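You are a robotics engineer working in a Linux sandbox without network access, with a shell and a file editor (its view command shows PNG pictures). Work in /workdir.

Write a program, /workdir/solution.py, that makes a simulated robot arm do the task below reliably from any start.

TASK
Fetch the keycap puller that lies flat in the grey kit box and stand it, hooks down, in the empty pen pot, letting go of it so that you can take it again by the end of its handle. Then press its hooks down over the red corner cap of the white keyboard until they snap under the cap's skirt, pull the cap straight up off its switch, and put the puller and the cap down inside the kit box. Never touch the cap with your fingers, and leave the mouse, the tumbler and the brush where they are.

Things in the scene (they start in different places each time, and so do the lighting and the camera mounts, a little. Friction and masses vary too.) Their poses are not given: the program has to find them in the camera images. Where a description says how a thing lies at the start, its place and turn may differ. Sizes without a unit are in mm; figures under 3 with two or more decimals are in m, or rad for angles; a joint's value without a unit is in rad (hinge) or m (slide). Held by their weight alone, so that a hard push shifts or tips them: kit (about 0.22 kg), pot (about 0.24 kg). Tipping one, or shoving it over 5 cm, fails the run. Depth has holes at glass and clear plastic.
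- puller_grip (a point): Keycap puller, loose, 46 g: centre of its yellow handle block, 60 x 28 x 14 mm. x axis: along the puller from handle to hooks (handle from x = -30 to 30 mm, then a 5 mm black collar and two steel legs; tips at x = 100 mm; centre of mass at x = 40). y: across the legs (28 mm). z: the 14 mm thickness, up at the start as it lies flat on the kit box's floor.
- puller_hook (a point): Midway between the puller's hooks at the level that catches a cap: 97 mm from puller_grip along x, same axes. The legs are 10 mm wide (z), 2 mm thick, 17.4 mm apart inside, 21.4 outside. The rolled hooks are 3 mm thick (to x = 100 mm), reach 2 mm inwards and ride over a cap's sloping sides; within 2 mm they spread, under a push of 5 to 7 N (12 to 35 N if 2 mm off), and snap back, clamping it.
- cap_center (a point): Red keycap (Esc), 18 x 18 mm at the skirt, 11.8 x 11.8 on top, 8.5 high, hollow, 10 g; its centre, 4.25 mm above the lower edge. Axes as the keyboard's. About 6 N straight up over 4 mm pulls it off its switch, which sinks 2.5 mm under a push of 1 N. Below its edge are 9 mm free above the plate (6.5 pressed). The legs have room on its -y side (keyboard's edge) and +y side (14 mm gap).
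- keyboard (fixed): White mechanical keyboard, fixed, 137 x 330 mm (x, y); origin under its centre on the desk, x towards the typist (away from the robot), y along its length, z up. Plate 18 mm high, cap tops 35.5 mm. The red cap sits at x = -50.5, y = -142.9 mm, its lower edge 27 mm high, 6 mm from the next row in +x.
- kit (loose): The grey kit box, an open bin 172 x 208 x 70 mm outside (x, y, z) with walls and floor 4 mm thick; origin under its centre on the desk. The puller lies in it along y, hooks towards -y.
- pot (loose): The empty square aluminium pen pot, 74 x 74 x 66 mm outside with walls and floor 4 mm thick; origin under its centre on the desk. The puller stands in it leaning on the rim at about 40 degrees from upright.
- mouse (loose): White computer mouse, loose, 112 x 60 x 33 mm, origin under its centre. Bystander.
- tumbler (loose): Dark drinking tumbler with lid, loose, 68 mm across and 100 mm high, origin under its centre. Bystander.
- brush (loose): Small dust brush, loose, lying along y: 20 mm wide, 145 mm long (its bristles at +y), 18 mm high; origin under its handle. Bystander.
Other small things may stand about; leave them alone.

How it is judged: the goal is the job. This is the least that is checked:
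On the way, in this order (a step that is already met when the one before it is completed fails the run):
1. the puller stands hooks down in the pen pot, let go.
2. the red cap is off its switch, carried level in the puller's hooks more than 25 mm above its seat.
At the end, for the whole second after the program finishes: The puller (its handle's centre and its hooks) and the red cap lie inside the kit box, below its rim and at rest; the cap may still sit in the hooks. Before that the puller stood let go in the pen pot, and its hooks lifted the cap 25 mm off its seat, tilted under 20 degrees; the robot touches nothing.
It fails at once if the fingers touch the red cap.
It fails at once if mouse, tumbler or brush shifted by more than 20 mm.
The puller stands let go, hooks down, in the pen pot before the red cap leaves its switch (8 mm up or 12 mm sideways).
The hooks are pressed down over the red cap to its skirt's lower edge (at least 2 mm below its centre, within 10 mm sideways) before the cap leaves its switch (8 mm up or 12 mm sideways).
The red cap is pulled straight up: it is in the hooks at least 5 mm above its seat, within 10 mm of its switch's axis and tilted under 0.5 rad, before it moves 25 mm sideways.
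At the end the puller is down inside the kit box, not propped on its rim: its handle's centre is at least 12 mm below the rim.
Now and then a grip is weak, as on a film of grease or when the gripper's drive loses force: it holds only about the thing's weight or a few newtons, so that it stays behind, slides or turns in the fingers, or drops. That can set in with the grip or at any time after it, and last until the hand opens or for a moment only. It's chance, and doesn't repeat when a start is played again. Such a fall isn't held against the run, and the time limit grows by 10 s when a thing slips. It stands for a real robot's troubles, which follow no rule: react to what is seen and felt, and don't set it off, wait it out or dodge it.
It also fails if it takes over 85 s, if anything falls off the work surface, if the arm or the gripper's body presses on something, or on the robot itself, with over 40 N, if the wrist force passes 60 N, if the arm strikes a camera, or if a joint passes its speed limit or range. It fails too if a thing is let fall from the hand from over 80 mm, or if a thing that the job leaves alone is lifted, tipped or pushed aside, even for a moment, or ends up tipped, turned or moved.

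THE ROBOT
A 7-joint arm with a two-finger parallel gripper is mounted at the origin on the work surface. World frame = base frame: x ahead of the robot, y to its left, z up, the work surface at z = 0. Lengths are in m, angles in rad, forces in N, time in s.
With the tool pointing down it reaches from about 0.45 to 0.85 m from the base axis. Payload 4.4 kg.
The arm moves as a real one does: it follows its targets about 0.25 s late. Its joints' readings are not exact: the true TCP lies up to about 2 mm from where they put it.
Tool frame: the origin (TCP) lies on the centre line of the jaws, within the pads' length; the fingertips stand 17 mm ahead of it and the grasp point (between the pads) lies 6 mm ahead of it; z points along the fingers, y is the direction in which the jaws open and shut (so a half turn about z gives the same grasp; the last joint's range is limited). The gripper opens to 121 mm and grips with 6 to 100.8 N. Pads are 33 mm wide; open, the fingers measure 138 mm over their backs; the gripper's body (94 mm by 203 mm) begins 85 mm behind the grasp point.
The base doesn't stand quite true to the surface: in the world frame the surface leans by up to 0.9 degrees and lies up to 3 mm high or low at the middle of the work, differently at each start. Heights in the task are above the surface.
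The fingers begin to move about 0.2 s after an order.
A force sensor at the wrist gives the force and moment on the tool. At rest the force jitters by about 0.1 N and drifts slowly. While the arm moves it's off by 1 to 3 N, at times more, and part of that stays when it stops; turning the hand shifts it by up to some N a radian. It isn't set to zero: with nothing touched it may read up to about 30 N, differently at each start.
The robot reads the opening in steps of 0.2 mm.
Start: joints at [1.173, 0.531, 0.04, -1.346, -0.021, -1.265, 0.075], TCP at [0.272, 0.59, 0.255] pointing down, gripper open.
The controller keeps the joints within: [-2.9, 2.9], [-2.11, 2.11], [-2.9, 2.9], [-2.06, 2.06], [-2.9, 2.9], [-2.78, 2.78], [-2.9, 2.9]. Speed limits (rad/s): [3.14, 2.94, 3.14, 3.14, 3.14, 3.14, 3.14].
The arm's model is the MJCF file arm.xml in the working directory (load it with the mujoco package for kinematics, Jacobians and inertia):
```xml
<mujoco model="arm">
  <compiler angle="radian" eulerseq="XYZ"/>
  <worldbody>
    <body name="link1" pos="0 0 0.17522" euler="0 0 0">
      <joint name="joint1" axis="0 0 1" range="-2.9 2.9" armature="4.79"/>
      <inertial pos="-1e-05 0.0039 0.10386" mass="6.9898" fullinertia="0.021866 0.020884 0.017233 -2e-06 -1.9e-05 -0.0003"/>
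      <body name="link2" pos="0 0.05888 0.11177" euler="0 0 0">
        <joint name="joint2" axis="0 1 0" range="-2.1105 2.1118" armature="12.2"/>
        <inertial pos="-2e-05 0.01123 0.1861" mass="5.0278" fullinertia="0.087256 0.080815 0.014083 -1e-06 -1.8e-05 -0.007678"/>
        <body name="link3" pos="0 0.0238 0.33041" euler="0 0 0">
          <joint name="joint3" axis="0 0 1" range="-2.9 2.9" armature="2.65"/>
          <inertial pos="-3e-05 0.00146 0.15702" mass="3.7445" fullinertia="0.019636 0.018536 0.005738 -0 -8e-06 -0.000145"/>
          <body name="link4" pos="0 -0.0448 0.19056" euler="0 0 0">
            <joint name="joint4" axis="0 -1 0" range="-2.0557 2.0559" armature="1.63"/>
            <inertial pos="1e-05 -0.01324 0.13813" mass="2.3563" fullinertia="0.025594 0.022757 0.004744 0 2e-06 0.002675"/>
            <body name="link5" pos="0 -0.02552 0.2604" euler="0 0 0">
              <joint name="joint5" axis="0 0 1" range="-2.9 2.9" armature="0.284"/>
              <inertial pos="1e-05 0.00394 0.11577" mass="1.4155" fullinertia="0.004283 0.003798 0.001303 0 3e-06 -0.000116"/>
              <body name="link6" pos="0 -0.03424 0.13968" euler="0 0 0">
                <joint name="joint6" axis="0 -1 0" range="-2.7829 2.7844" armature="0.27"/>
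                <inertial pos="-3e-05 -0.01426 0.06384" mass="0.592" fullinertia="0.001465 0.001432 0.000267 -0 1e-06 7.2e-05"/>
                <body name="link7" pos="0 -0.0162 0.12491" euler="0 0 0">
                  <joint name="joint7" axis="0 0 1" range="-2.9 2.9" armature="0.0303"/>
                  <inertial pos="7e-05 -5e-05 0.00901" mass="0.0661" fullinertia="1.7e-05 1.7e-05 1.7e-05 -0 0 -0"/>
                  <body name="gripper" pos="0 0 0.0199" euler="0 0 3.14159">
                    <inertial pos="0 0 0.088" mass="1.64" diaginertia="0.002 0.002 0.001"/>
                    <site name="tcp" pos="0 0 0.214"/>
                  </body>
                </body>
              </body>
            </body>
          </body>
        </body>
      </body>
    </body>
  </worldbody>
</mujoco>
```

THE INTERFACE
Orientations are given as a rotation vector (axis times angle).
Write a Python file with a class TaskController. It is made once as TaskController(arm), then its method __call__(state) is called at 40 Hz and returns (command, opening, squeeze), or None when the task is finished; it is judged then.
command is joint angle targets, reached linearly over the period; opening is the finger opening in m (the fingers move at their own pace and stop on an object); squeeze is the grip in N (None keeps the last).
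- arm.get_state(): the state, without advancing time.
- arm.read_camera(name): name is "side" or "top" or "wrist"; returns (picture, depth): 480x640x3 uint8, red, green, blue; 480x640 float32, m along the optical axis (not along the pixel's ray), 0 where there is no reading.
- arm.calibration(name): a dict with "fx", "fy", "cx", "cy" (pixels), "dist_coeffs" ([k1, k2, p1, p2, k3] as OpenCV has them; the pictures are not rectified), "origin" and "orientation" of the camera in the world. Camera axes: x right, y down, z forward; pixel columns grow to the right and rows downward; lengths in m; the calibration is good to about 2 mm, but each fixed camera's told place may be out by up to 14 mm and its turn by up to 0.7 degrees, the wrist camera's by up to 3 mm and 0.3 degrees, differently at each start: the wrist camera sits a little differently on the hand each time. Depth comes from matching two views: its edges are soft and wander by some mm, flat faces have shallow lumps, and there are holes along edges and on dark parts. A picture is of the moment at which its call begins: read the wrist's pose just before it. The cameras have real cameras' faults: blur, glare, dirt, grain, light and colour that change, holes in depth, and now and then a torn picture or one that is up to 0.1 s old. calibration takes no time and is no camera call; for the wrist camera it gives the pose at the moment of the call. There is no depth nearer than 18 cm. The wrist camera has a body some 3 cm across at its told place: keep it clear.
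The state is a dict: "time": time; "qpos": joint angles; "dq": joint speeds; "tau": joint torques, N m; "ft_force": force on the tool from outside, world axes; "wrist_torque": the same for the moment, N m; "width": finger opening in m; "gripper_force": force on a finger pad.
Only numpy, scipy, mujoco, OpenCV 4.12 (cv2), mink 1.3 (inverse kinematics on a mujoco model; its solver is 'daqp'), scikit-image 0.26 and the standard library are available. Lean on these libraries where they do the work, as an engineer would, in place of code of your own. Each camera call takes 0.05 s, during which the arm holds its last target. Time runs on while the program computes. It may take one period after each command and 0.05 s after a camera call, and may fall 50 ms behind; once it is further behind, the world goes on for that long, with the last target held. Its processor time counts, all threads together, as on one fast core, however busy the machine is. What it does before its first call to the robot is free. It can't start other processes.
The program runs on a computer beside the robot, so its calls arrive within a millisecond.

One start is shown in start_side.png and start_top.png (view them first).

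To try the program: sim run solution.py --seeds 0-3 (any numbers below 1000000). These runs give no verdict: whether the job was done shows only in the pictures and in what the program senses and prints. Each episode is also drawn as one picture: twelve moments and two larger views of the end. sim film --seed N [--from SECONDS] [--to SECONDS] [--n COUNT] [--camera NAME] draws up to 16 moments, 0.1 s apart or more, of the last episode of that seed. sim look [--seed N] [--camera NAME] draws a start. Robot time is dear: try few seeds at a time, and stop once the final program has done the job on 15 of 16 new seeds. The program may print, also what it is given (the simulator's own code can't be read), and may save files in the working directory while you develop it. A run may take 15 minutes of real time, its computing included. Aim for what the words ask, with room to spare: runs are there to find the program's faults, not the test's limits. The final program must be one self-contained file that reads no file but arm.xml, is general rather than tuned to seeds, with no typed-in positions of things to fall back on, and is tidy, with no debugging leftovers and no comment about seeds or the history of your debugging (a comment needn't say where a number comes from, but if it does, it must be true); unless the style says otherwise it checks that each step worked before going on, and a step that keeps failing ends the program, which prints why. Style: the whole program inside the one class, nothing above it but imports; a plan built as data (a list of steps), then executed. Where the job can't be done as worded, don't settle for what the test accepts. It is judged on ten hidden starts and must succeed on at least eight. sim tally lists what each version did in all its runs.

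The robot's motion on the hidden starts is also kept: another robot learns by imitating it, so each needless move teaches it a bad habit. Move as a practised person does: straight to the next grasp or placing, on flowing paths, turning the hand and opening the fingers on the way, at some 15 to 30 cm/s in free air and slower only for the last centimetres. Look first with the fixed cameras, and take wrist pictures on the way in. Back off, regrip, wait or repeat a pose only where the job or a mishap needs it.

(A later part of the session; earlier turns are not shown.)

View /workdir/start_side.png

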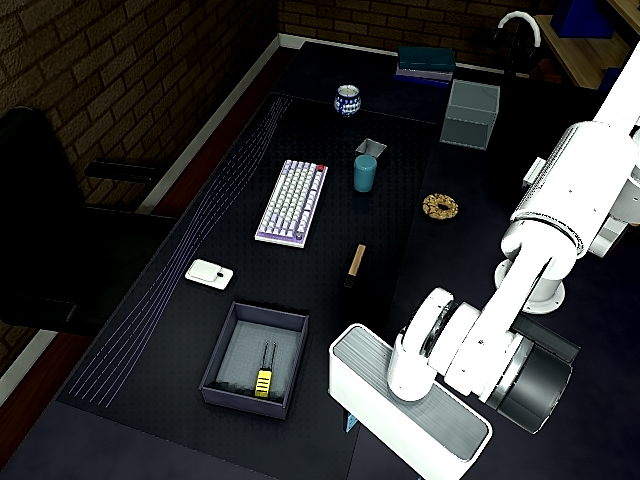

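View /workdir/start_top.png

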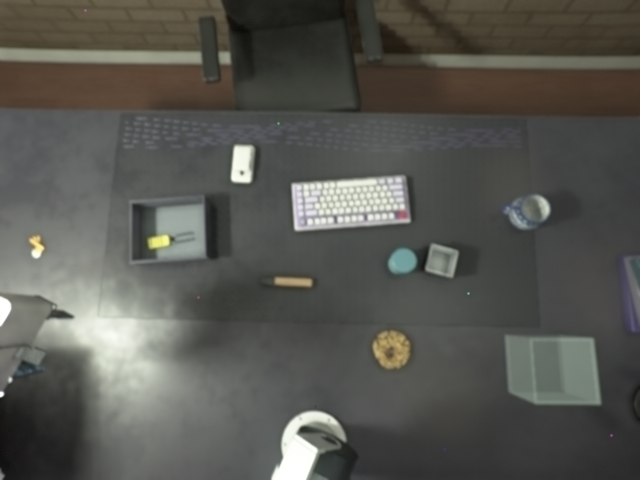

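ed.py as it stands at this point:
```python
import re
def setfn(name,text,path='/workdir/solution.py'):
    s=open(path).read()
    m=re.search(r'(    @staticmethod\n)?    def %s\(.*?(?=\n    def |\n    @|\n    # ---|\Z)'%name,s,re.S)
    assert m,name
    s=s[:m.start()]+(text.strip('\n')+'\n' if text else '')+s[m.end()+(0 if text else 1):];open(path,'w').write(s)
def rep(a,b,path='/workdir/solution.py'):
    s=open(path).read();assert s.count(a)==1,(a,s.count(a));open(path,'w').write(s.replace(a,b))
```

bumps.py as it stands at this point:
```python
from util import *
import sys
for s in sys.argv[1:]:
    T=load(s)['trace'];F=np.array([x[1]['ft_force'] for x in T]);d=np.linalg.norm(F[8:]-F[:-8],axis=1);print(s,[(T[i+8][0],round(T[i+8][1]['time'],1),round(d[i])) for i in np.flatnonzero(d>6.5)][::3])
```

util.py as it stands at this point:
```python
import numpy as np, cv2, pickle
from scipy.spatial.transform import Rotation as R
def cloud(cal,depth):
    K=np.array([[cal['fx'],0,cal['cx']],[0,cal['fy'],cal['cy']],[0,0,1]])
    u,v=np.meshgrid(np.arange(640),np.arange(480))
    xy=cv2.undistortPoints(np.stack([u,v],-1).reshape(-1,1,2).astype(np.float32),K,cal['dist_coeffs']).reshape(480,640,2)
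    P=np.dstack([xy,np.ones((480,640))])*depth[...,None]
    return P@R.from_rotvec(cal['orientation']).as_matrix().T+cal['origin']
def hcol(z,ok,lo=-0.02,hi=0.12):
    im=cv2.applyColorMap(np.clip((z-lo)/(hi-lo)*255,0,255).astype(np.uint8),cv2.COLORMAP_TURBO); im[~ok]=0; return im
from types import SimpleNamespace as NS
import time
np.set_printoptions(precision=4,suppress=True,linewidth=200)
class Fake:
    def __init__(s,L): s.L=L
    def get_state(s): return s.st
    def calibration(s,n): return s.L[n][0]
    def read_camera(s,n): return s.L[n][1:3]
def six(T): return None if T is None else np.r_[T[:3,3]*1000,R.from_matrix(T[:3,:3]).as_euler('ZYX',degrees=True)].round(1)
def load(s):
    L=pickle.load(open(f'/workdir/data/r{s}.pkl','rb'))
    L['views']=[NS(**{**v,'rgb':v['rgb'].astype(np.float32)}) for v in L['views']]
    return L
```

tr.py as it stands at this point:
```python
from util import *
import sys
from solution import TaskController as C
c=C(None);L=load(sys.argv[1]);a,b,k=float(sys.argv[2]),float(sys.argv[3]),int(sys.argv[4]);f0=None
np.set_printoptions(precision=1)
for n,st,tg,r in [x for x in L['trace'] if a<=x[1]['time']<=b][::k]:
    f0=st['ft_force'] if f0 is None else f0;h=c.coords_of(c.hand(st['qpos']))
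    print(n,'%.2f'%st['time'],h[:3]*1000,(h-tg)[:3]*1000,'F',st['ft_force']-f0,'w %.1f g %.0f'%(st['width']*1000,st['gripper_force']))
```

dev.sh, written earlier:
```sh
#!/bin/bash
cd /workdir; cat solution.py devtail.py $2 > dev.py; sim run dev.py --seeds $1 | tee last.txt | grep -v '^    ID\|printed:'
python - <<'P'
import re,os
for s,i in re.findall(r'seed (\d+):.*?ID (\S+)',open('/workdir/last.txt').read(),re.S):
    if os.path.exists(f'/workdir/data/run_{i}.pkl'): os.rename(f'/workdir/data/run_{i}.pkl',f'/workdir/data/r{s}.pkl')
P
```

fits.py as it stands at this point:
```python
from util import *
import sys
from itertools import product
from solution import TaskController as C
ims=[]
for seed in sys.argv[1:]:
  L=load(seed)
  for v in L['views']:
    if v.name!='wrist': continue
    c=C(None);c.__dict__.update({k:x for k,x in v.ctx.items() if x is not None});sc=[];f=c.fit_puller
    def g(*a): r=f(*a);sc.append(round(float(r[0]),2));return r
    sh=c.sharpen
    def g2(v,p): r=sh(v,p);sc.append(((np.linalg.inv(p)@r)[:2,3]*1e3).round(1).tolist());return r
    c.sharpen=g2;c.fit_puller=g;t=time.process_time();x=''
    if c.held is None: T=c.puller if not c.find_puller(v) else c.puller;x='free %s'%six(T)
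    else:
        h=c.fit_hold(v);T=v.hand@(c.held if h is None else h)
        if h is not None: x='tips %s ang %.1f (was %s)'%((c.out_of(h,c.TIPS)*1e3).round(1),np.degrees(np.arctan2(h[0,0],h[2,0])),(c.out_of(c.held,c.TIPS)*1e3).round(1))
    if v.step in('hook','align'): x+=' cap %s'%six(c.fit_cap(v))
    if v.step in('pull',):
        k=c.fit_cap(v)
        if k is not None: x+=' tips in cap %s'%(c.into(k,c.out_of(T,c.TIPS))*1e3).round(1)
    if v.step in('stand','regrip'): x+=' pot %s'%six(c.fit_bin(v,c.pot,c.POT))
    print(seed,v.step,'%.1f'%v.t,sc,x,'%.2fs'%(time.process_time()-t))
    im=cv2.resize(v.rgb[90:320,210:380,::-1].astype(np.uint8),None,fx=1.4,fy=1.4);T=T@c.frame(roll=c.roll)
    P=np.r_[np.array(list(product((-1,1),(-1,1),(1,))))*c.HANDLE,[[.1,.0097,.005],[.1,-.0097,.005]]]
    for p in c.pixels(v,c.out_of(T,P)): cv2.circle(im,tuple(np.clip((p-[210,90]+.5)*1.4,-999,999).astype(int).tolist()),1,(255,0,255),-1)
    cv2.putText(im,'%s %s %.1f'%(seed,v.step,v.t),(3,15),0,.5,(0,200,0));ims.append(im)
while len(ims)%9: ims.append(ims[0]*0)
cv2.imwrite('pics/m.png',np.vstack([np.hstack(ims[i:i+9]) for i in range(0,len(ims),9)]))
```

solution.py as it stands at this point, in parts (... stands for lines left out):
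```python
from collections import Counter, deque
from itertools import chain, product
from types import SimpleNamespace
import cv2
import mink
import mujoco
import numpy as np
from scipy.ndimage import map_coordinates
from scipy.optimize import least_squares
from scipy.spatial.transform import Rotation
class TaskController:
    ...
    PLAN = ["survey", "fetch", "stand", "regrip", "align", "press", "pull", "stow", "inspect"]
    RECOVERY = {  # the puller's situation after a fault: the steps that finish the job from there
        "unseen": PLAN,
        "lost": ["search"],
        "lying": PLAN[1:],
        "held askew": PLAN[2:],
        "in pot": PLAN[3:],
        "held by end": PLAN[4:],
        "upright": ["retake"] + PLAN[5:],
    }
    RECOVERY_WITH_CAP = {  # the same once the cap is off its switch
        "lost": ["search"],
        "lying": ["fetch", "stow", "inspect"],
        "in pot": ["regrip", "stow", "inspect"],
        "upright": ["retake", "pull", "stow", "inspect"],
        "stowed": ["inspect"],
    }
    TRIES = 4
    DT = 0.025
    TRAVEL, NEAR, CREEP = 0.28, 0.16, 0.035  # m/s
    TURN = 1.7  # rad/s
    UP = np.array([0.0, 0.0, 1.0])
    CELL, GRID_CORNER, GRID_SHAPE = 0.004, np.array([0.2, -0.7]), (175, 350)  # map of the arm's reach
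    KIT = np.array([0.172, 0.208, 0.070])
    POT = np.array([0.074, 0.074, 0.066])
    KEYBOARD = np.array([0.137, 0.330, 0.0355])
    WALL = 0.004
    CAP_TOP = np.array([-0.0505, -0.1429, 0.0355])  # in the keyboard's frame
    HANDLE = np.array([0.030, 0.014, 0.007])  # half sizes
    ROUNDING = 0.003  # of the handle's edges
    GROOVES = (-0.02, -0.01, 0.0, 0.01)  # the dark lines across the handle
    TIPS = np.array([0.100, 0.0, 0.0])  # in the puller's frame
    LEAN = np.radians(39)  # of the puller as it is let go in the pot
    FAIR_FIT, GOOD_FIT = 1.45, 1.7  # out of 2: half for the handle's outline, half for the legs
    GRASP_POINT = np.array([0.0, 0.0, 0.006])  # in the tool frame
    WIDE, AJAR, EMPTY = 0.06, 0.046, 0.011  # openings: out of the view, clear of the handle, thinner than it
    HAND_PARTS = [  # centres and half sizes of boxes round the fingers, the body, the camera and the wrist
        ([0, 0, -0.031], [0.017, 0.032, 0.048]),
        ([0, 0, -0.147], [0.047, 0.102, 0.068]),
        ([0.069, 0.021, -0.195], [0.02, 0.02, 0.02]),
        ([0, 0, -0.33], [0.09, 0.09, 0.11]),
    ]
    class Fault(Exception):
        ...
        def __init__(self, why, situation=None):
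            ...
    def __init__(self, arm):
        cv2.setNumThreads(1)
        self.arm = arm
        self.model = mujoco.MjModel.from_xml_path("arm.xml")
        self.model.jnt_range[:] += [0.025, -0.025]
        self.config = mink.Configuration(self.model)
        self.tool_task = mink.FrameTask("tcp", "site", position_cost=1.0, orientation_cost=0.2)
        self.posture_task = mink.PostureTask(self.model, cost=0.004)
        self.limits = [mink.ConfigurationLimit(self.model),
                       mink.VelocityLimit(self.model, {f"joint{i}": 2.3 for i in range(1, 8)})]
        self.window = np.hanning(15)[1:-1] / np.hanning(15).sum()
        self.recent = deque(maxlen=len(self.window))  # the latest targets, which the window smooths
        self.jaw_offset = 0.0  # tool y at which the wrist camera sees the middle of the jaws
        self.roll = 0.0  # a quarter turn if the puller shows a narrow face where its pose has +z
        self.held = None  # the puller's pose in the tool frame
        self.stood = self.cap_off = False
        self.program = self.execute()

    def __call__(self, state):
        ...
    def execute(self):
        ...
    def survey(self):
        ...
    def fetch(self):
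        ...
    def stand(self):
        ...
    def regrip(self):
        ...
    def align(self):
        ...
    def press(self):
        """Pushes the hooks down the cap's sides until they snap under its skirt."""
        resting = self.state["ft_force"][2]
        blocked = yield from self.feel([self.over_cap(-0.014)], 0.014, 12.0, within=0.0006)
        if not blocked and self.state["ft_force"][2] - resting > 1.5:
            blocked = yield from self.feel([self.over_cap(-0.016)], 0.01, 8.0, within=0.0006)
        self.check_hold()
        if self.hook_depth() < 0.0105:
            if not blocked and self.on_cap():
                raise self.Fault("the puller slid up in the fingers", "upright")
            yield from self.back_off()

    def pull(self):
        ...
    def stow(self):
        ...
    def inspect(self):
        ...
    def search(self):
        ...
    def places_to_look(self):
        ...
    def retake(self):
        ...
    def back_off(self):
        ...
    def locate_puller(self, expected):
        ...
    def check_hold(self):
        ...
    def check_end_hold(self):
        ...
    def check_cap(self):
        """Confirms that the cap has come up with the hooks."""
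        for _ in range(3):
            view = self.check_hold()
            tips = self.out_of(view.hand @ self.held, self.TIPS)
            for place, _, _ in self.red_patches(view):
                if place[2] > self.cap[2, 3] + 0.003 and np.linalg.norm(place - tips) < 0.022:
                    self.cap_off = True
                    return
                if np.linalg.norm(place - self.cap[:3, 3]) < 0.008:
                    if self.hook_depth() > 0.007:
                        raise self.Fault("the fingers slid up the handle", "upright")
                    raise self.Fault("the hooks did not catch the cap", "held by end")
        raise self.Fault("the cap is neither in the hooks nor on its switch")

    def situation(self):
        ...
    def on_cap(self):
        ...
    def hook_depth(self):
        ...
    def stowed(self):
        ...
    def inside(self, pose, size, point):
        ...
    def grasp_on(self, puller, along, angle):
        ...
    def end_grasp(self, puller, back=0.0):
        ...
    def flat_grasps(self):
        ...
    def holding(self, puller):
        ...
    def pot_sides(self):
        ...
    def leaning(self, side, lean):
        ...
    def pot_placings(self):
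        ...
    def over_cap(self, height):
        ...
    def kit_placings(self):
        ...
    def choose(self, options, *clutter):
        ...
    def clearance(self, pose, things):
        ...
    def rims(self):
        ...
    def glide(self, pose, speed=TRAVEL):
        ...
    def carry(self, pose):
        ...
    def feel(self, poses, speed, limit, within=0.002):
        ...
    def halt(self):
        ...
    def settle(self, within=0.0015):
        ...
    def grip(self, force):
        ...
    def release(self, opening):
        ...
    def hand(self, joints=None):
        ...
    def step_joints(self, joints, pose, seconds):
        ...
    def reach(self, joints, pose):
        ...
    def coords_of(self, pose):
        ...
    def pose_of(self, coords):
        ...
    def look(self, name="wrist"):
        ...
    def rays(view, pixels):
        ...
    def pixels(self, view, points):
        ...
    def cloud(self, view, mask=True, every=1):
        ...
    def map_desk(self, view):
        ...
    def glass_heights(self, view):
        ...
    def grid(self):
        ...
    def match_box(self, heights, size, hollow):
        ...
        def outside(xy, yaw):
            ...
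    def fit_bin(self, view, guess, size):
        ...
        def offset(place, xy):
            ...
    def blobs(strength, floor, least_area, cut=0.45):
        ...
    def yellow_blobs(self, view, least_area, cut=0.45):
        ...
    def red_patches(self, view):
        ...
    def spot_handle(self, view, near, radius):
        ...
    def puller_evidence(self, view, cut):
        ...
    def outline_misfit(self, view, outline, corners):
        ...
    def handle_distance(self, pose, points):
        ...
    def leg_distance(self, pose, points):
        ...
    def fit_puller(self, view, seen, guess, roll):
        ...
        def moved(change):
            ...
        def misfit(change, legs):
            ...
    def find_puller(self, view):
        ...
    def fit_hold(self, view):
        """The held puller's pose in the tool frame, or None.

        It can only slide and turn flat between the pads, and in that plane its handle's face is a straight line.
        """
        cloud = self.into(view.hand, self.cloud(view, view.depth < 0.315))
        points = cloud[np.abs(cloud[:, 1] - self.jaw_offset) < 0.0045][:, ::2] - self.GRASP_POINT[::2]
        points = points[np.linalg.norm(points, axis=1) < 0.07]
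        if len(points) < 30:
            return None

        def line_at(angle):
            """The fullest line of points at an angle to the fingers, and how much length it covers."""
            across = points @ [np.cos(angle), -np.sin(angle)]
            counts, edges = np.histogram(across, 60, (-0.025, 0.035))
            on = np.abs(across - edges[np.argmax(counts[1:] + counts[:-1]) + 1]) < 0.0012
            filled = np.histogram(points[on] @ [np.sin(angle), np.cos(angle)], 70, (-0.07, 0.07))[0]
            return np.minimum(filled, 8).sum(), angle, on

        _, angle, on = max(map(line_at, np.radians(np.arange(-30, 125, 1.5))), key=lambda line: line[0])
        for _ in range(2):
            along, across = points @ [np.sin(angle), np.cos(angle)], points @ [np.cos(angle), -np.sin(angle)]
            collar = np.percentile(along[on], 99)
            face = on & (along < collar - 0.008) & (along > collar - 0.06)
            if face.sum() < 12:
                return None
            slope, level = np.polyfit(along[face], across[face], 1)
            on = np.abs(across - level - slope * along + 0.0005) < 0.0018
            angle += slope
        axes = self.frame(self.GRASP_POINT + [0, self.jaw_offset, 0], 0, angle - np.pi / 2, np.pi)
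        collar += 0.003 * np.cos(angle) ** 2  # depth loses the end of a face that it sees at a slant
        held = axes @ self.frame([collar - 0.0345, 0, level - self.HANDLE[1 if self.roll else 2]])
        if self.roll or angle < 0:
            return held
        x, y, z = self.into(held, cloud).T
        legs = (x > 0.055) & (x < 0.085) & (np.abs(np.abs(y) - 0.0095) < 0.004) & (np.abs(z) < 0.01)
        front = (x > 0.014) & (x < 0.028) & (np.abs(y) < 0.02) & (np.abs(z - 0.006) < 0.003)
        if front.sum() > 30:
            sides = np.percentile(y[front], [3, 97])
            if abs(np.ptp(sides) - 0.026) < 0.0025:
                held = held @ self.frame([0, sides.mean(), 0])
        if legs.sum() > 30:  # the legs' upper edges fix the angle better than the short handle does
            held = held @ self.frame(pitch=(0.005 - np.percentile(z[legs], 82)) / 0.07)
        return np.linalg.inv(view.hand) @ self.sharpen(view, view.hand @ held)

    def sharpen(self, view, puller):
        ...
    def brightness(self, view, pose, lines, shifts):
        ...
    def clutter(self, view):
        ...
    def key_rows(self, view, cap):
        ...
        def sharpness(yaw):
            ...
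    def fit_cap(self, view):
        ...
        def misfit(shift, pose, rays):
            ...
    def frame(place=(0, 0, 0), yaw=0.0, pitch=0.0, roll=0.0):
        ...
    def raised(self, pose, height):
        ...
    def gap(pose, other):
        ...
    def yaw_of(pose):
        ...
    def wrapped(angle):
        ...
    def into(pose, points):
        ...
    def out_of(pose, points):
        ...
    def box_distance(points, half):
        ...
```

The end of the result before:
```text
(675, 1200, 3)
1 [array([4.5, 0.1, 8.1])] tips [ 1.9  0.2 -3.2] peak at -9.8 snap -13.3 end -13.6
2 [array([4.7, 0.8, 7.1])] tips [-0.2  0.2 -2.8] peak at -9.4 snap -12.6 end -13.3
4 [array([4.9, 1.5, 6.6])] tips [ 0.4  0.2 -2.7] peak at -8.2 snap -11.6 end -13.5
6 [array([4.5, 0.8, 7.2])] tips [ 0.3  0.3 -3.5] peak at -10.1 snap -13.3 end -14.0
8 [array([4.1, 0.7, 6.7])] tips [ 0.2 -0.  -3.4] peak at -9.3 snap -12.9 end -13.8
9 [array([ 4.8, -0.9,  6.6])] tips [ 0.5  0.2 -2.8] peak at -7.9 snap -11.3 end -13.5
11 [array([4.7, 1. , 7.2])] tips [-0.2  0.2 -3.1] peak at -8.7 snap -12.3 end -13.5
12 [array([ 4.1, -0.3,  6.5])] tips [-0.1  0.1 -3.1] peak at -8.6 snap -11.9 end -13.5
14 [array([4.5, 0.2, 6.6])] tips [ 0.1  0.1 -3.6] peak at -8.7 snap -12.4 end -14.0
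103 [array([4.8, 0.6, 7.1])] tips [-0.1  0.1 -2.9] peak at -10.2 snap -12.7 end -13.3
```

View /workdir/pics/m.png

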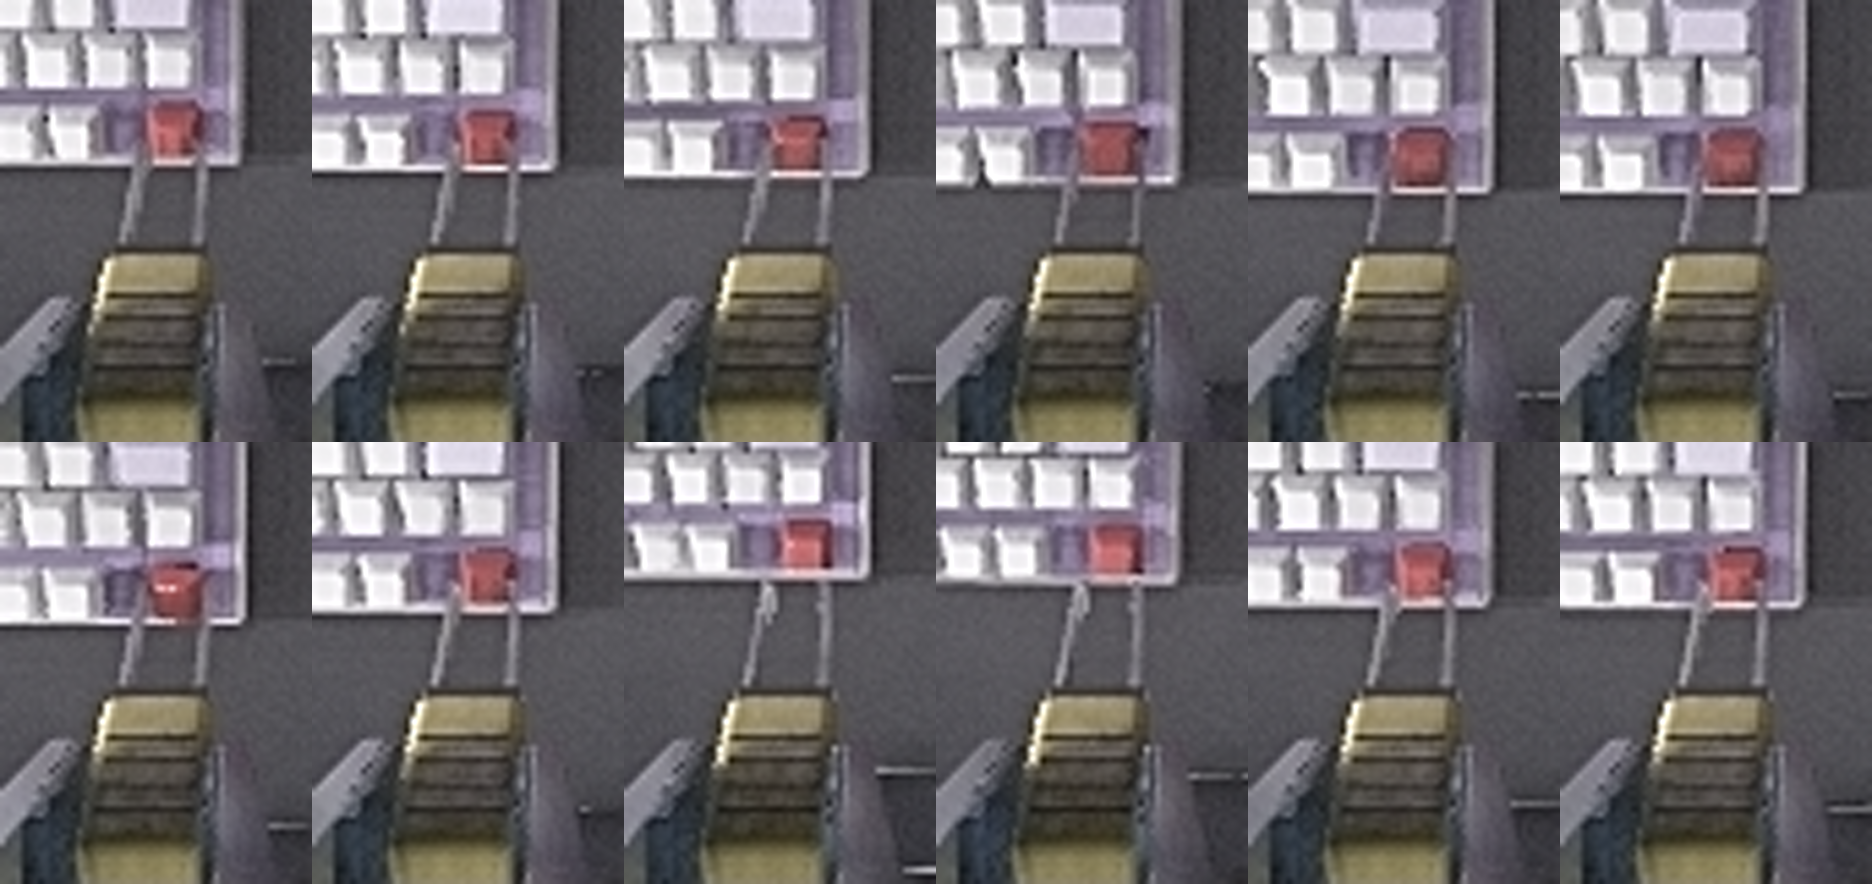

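```bash
cd /workdir; export OPENBLAS_NUM_THREADS=1; python - <<'E'
from ed import *
rep('''        blocked = yield from self.feel([self.over_cap(-0.014)], 0.014, 12.0, within=0.0006)
        if not blocked and self.state["ft_force"][2] - resting > 1.5:
            blocked = yield from self.feel([self.over_cap(-0.016)], 0.01, 8.0, within=0.0006)
''','''        blocked = yield from self.feel([self.over_cap(-self.PRESS)], 0.014, 14.0, within=0.0005)
        if not blocked and (self.missed or self.state["ft_force"][2] - resting > 1.5):
            plate = self.over_cap(-self.PRESS - 0.005)  # in doubt, go on until the tips feel the plate
            blocked = yield from self.feel([plate], 0.006, 5.0)
''')
rep('''                    raise self.Fault("the hooks did not catch''','''                    self.missed = True
                    raise self.Fault("the hooks did not catch''')
rep("        self.stood = self.cap_off = False\n","        self.stood = False  # the puller has stood in the pot\n        self.missed = False  # the hooks have come up without the cap\n        self.cap_off = False\n")
rep("    FAIR_FIT,","    PRESS = 0.0155  # tips below the cap's top: past the sunken skirt, short of the plate\n    FAIR_FIT,")
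rep("z[legs], 82)","z[legs], 78)")
E
cat > inj.py <<'E'
    @property
    def PRESS(s): return 0.0155 if s.missed else 0.0119
E
./dev.sh 103,2 inj.py; python bumps.py 103 2; python verify.py 103 2; python - <<'E'
from util import *
from solution import TaskController as C
from itertools import groupby
c=C(None)
for s in(103,2):
  L=load(s)
  for k,g in groupby(L['trace'],key=lambda x:x[0]):
    F=np.array([x[1]['ft_force'][2] for x in g])
    if k in('press','pull'): print(s,k,(F[::4]-F[0]).round(1))
  print([six(v.ctx['cap']) for v in L['views'] if v.step=='press'])
E
```

```text
seed 103: ran (54.08 s, 0.31 s of it while the program computed)
  peaks (forces smoothed over 0.04 s; joint_speed as a share of its limit): {'wrist_N': 8.7, 'joint_speed': 0.58}
    18.3 s, 'pull': the hooks did not catch the cap; going on with 'align'.
    23.5 s, 'pull': the hooks did not catch the cap; going on with 'align'.
    28.9 s, 'pull': the hooks did not catch the cap; going on with 'align'.
    34.4 s, 'pull': the fingers slid up the handle; going on with 'retake'.
    35.8 s, 'retake': the fingers did not close on the handle; going on with 'search'.
    36.4 s, 'search': the puller is found upright; going on with 'retake'.
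    Done: the puller and the cap lie in the kit box.
    survey 0.0 | fetch 0.3 | stand 4.9 | regrip 9.5 | align 12.9 | press 15.8 | pull 17.4 | align 18.3 | press 20.0 | pull 22.6 | align 23.5 | press 25.2 | pull 27.9 | align 28.9 | press 30.8 | pull 33.5 | retake 34.4 | search 35.8 | retake 36.4 | press 39.6 | pull 45.4 | stow 46.6 | inspect 52.0
seed 2: ran (47.59 s, 0.32 s of it while the program computed)
  peaks (forces smoothed over 0.04 s; joint_speed as a share of its limit): {'wrist_N': 9.14, 'joint_speed': 0.47}
    18.5 s, 'pull': the hooks did not catch the cap; going on with 'align'.
    23.8 s, 'pull': the fingers slid up the handle; going on with 'retake'.
    27.2 s, 'pull': the hooks did not catch the cap; going on with 'align'.
    27.2 s, 'align': the puller has shifted in the fingers; going on with 'stand'.
    Done: the puller and the cap lie in the kit box.
    survey 0.0 | fetch 0.3 | stand 4.3 | regrip 9.7 | align 13.1 | press 16.0 | pull 17.6 | align 18.5 | press 20.2 | pull 22.9 | retake 23.8 | press 24.5 | pull 26.3 | align 27.2 | stand 27.2 | regrip 30.6 | align 33.3 | press 35.7 | pull 38.4 | stow 39.7 | inspect 45.5
seed 2 drawn, picture: /workdir/pics/film_35_2.png
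seed 103 drawn, picture: /workdir/pics/film_35_103.png
2 run
103 [('pull', 22.7, 8), ('pull', 22.7, 8), ('pull', 23.1, 9), ('pull', 23.1, 9), ('pull', 28.0, 9), ('pull', 28.4, 9), ('pull', 28.5, 10)]
2 [('pull', 22.9, 8), ('pull', 23.0, 9), ('pull', 23.3, 9), ('pull', 23.4, 9), ('pull', 26.4, 8), ('pull', 26.4, 9), ('pull', 26.7, 9), ('pull', 26.8, 8), ('pull', 38.5, 9), ('pull', 38.6, 7), ('pull', 38.9, 10), ('pull', 38.9, 8)]
103 pot [ 1.5 -0.9  0.8] tilt [9. 7.] tips [  0.2  -1.3 -22. ] F [0.8 1.4 5. ] kit [-0.1 -0.4 -0.3] handle [-1.6 35.8 10.8]
2 pot [-0.4  1.2 -0.3] tilt [11. -1.] tips [ -0.3  -1.4 -11.7] F [0.9 2.4 4.6] kit [ 0.8  0.2 -0.1] handle [  0.3 -37.4  10.3]
103 press [ 0.   0.2  0.1  0.1  0.2 -0.   0.1  0.3  0.3  0.3  0.7  0.7  1.1  1.9  2.2  1.3]
103 pull [ 0.  -0.1  0.1 -0.2 -0.6 -1.2 -1.2 -0.8 -0.4]
103 press [0.  0.1 0.3 0.1 0.1 0.2 0.1 0.4 0.4 0.3 0.5 1.2 1.6 2.4 2.4 1.  0.1 0.5 0.  0.2 0.2 0.1 0.5 0.5 0.5 0.6 4.4]
103 pull [ 0.   3.4  3.7  2.8 -5.3 -6.3 -5.8 -7.8 -6.9]
103 press [ 0.  -0.   0.1  0.2 -0.1 -0.2  0.1 -0.   0.  -0.2  0.4  0.3  1.   1.9  2.3  1.  -0.1 -0.4 -0.1 -0.3 -0.  -0.1 -0.1 -0.2 -0.3 -0.4  0.6  4.6]
103 pull [  0.    3.4   3.1   2.   -6.2  -6.4  -6.2 -10.1  -9.9]
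103 press [ 0.   0.2  0.1  0.5  0.5  0.1  0.4  0.5 -0.2  0.6  0.7  0.2  0.3  0.4  0.2  0.1 -0.1  0.1  0.3  0.2  0.1  0.1  0.1  0.4  0.4  0.   0.2  0.3]
103 pull [ 0.   0.3  0.1  0.1 -0.3 -0.2  0.   0.   0. ]
103 press [ 0.   0.6  0.5  0.7  0.2 -0.4 -0.9 -0.8 -0.8 -0.9 -0.5 -0.5 -0.5 -0.8 -0.9 -1.1 -0.7 -0.8 -1.  -1.1 -0.7 -0.8 -0.7 -0.5 -0.7 -0.8 -0.9 -0.4 -0.6 -1.  -0.9 -0.9 -1.  -0.8 -0.9 -0.8 -1.  -0.7 -0.8
 -0.7 -0.9 -0.5 -0.4 -0.7 -0.7 -0.8 -0.6 -0.5 -0.6 -0.6 -0.6 -0.7 -0.8 -0.4 -0.7 -0.6 -0.5]
103 pull [ 0.  -0.1 -0.1  0.1 -0.4 -0.6 -0.1 -0.3  0.3 -0.1  0.  -0.5]
[array([ 633.9, -196.5,   34. ,    6.4,    0. ,    0. ]), array([ 633.6, -196.3,   33.8,    6.4,    0. ,    0. ]), array([ 633.9, -197. ,   34.1,    6.4,    0. ,    0. ]), array([ 634.5, -194.8,   92. ,    6.4,    0. ,    0. ]), array([ 634.5, -194.8,   92. ,    6.4,    0. ,    0. ])]
2 press [ 0.  -0.  -0.2 -0.3  0.  -0.5 -0.2 -0.5 -0.2 -0.   0.1  0.2  0.6  1.4  2.1  1.2]
2 pull [ 0.  -0.3 -0.3 -0.1 -0.9 -1.2 -1.1 -0.7 -0.9]
2 press [ 0.   0.1  0.1  0.2  0.1  0.3  0.3 -0.1  0.5  0.6  0.4  0.9  1.6  2.1  2.2  1.5  0.3  0.5  0.3  0.3  0.4  0.4  0.4  0.6  0.4  0.3  0.5]
2 pull [ 0.   3.9  3.9  2.1 -5.4 -6.  -5.2 -9.8 -7.9]
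2 press [ 0.  -0.2 -0.1 -0.8 -1.1 -0.9 -0.8 -1.1 -1.  -0.8 -0.8 -0.8 -0.8 -0.7 -0.5 -0.6  2.8]
2 pull [ 0.   3.   3.   0.5 -6.4 -6.  -6.3 -9.  -8. ]
2 press [ 0.   0.1 -0.  -0.1 -0.4 -0.2 -0.3 -0.2  0.2  0.2  0.2  0.5  0.9  1.9  2.2  0.7 -0.1 -0.   0.   0.2  0.3  0.2  0.4  0.6  0.4  0.   0.3]
2 pull [  0.    3.8   3.9   1.8  -6.6  -6.3  -6.1 -10.7 -10.3  -6.3  -6.   -6.5]
[array([ 552.8, -156.2,   35. ,   -6.7,    0. ,    0. ]), array([ 552.6, -155.8,   35. ,   -6.7,    0. ,    0. ]), array([ 552.6, -155.8,   35. ,   -6.7,    0. ,    0. ]), array([ 552.7, -156.1,   35.1,   -6.7,    0. ,    0. ])]
```

```bash
cd /workdir; export OPENBLAS_NUM_THREADS=1; cp data/r103.pkl data/r103d.pkl; python tr.py 103 22.95 23.6 1 | cut -c1-34,50-100; echo; python tr.py 103 28.3 29.1 1| cut -c1-34,50-100; python fits.py 103 | sed -n 4,16p | cut -c1-170; sim film --seed 103 --from 22.9 --to 24.0 --n 12 --camera wrist > f.txt; python - <<'E'
from util import *
im=cv2.imread(open('f.txt').read().split()[-1]);w=im.shape[1]//4;h=im.shape[0]//3;k=w/640
T=[im[r*h:(r+1)*h,c*w:(c+1)*w] for r in range(3) for c in range(4)]
T=[cv2.resize(t[int(160*k):int(240*k),int(255*k):int(335*k)],(300,300),interpolation=cv2.INTER_CUBIC) for t in T]
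V=[cv2.resize(v.rgb[165:225,265:325,::-1].astype(np.uint8),(300,300),interpolation=cv2.INTER_CUBIC) for v in load(103)['views'] if v.step in('press','pull')][:6]
cv2.imwrite('pics/m.png',np.vstack([np.hstack(T[:6]),np.hstack(T[6:]),np.hstack(V)]))
E
```

View /workdir/pics/m.png

```text
pull 22.96 [ 636.  -194.6  136.3] ] F [0. 0. 0.] w 27.6 g 70
pull 22.98 [ 636.  -194.6  136.4] ] F [ 0.1  0.1 -2.2] w 27.6 g 70
pull 23.01 [ 636.  -194.5  136.4] ] F [ 0.   0.2 -4.2] w 27.6 g 70
pull 23.03 [ 636.  -194.5  136.5] 0.4] F [ 0.1  0.3 -6.4] w 27.6 g 70
pull 23.06 [ 635.9 -194.4  136.7] 0.8] F [ 0.1  0.2 -6.4] w 27.6 g 70
pull 23.08 [ 635.9 -194.3  137. ] 1.1] F [ 0.3  0.2 -6.7] w 27.6 g 70
pull 23.11 [ 635.8 -194.2  137.4] 1.3] F [ 0.2 -0.  -7.1] w 27.6 g 70
pull 23.13 [ 635.7 -194.2  137.9] 1.4] F [ 0.1 -0.1 -7.3] w 27.6 g 70
pull 23.16 [ 635.7 -194.2  138.5] 0.8] F [ 0.1 -0.  -7.1] w 27.6 g 70
pull 23.18 [ 635.7 -194.2  139.2] 0.1] F [ 0.  -0.2 -7.1] w 27.6 g 70
pull 23.21 [ 635.8 -194.2  139.9] ] F [ 0.  -0.1 -7. ] w 27.6 g 70
pull 23.23 [ 635.8 -194.1  140.6] ] F [-0.2 -0.7 -6.8] w 27.6 g 70
pull 23.26 [ 635.9 -194.1  141.4] ] F [-0.1 -0.4 -7.1] w 27.6 g 70
pull 23.28 [ 635.9 -194.1  142.1] ] F [-0.1 -0.5 -6.7] w 27.6 g 70
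pull 23.31 [ 636.  -194.1  142.8] ] F [-0.3 -0.5 -7.1] w 27.6 g 70
pull 23.33 [ 636.  -194.1  143.5] ] F [-0.1 -0.2 -8.9] w 27.6 g 70
pull 23.36 [ 636.1 -194.   144.1] ] F [-0.  -0.6 -8.2] w 27.6 g 70
pull 23.38 [ 636.1 -194.   144.7] ] F [-0.2 -0.8 -8.2] w 27.6 g 70
pull 23.41 [ 636.1 -194.   145.3] ] F [-0.  -1.1 -7.9] w 27.6 g 70
pull 23.43 [ 636.1 -194.   145.9] ] F [ 0.  -0.9 -8. ] w 27.6 g 70
pull 23.46 [ 636.2 -194.1  146.4] ] F [-0.  -0.8 -8.2] w 27.6 g 70
pull 23.48 [ 636.2 -194.1  146.8] ] F [ 0.  -0.9 -8.4] w 27.6 g 70
pull 23.51 [ 636.2 -194.1  147.2] ] F [-0.1 -0.5 -9.4] w 27.6 g 70
align 23.53 [ 636.2 -194.1  147.5]4] F [ 0.3 -0.9 -8.4] w 27.6 g 70

pull 28.31 [ 636.2 -195.6  136.3] ] F [0. 0. 0.] w 27.6 g 70
pull 28.33 [ 636.2 -195.5  136.4] ] F [ 0.2 -0.1 -2.2] w 27.6 g 70
pull 28.36 [ 636.2 -195.5  136.4] ] F [ 0.2 -0.1 -4.5] w 27.6 g 70
pull 28.38 [ 636.2 -195.5  136.5] 0.3] F [ 0.2 -0.4 -6.4] w 27.6 g 70
pull 28.41 [ 636.  -195.4  136.7] 0.8] F [-0.1 -0.2 -6.7] w 27.6 g 70
pull 28.43 [ 635.9 -195.3  137. ] 1.1] F [-0.1 -0.4 -6.9] w 27.6 g 70
pull 28.46 [ 635.9 -195.2  137.4] 1.3] F [-0.2 -0.5 -6.8] w 27.6 g 70
pull 28.48 [ 635.8 -195.2  137.9] 1.4] F [ 0.2 -0.6 -6.6] w 27.6 g 70
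pull 28.51 [ 635.9 -195.2  138.5] 0.8] F [ 0.  -0.9 -6.2] w 27.6 g 70
pull 28.53 [ 635.9 -195.1  139.2] 0.1] F [ 0.2 -1.  -6.2] w 27.6 g 70
pull 28.56 [ 636.  -195.1  139.9] ] F [-0.  -0.6 -5.9] w 27.6 g 70
pull 28.58 [ 636.1 -195.1  140.7] ] F [-0.1 -0.9 -6.4] w 27.6 g 70
pull 28.61 [ 636.1 -195.1  141.4] ] F [ 0.2 -1.1 -6.6] w 27.6 g 70
pull 28.63 [ 636.2 -195.1  142.2] ] F [ 0.  -0.9 -6.2] w 27.6 g 70
pull 28.66 [ 636.3 -195.   142.9] ] F [-0.3 -1.  -6.5] w 27.6 g 70
pull 28.68 [ 636.4 -195.   143.5] ] F [ -0.6  -0.9 -10.3] w 27.6 g 70
pull 28.71 [ 636.4 -194.9  144. ] ] F [ -0.4  -0.7 -10.7] w 27.6 g 70
pull 28.73 [ 636.4 -194.9  144.5] ] F [ -0.6  -0.9 -11.1] w 27.6 g 70
pull 28.76 [ 636.4 -194.8  145. ] ] F [ -0.4  -1.2 -10.3] w 27.6 g 70
pull 28.78 [ 636.4 -194.8  145.5] ] F [ -0.2  -1.2 -10.1] w 27.6 g 70
pull 28.81 [ 636.4 -194.8  145.9] ] F [-0.4 -0.8 -9.5] w 27.6 g 70
pull 28.83 [ 636.4 -194.9  146.4] ] F [-0.1 -0.8 -9.5] w 27.6 g 70
pull 28.86 [ 636.4 -194.9  146.9] ] F [-0.2 -1.1 -9.3] w 27.6 g 70
align 28.88 [ 636.4 -195.   147.4]6] F [ 0.1 -1.1 -6.9] w 27.6 g 70
align 28.96 [ 636.4 -195.1  148.6]13.9] F [-0.4 -0.5 -5.9] w 27.6 g 70
align 28.98 [ 636.4 -195.1  148.9]20.3] F [-0.6 -0.3 -6. ] w 27.6 g 70
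align 29.01 [ 636.5 -195.1  149. ]26.7] F [-0.5 -0.2 -5.9] w 27.6 g 70
align 29.03 [ 636.5 -195.1  149.2]33.2] F [-0.3 -0.3 -6.1] w 27.6 g 70
align 29.06 [ 636.5 -195.1  149.3]39.7] F [-0.3 -0.3 -6.1] w 27.6 g 70
align 29.08 [ 636.5 -195.1  149.4]39.6] F [-0.3 -0.3 -6.3] w 27.6 g 70
103 align 14.7 [[-1.2, 0.1]] tips [ 39.1   1.4 113.5] ang 20.2 (was [ 39.    2.  113.9]) cap [ 633.5 -197.1   34.1    6.5    0.     0. ] 0.04s
103 align 15.7 [[-1.0, 0.3]] tips [ 39.8   1.5 113.4] ang 20.7 (was [ 39.1   1.4 113.5]) cap [ 633.9 -196.5   34.     6.4    0.     0. ] 0.04s
103 press 17.4 [[-1.0, 0.1]] tips [ 39.1   1.3 113.4] ang 20.2 (was [ 39.8   1.5 113.4]) 0.03s
103 pull 18.3 [[-1.0, 0.2]] tips [ 39.3   1.5 113.5] ang 20.3 (was [ 39.1   1.3 113.4]) tips in cap [-0.7 -0.1 -0.7] 0.04s
103 align 18.9 [[-1.3, 0.2]] tips [ 39.3   1.5 113.2] ang 20.3 (was [ 39.3   1.5 113.5]) cap [ 633.4 -196.5   34.1    6.5    0.     0. ] 0.04s
103 align 19.9 [[-0.9, 0.2]] tips [ 39.3   1.5 113.4] ang 20.4 (was [ 39.3   1.5 113.2]) cap [ 633.6 -196.3   33.8    6.4    0.     0. ] 0.04s
103 press 22.6 [[-1.0, -0.1]] tips [ 39.3   1.6 113.4] ang 20.4 (was [ 39.3   1.5 113.4]) 0.04s
103 pull 23.5 [[-0.8, 0.0]] tips [ 38.9   1.7 113.6] ang 20.1 (was [ 39.3   1.6 113.4]) tips in cap [-1.   1.4 -7.9] 0.05s
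103 align 24.2 [[-1.1, 0.1]] tips [ 39.6   1.5 113.2] ang 20.4 (was [ 38.9   1.7 113.6]) cap [ 633.7 -197.1   34.2    6.5    0.     0. ] 0.04s
103 align 25.1 [[-0.9, 0.2]] tips [ 39.3   1.4 113.6] ang 20.4 (was [ 39.6   1.5 113.2]) cap [ 633.9 -197.    34.1    6.4    0.     0. ] 0.06s
103 press 27.9 [[-1.2, 0.3]] tips [ 39.3   1.3 113.5] ang 20.3 (was [ 39.3   1.4 113.6]) 0.04s
103 pull 28.9 [[-0.6, 0.1]] tips [ 39.4   1.5 113.2] ang 20.4 (was [ 39.3   1.3 113.5]) tips in cap [ -0.   -0.8 -10.9] 0.05s
103 align 29.6 [[-1.3, 0.1]] tips [ 39.1   1.4 113.5] ang 20.2 (was [ 39.4   1.5 113.2]) cap [ 634.  -195.8   76.9    6.5    0.     0. ] 0.05s
```

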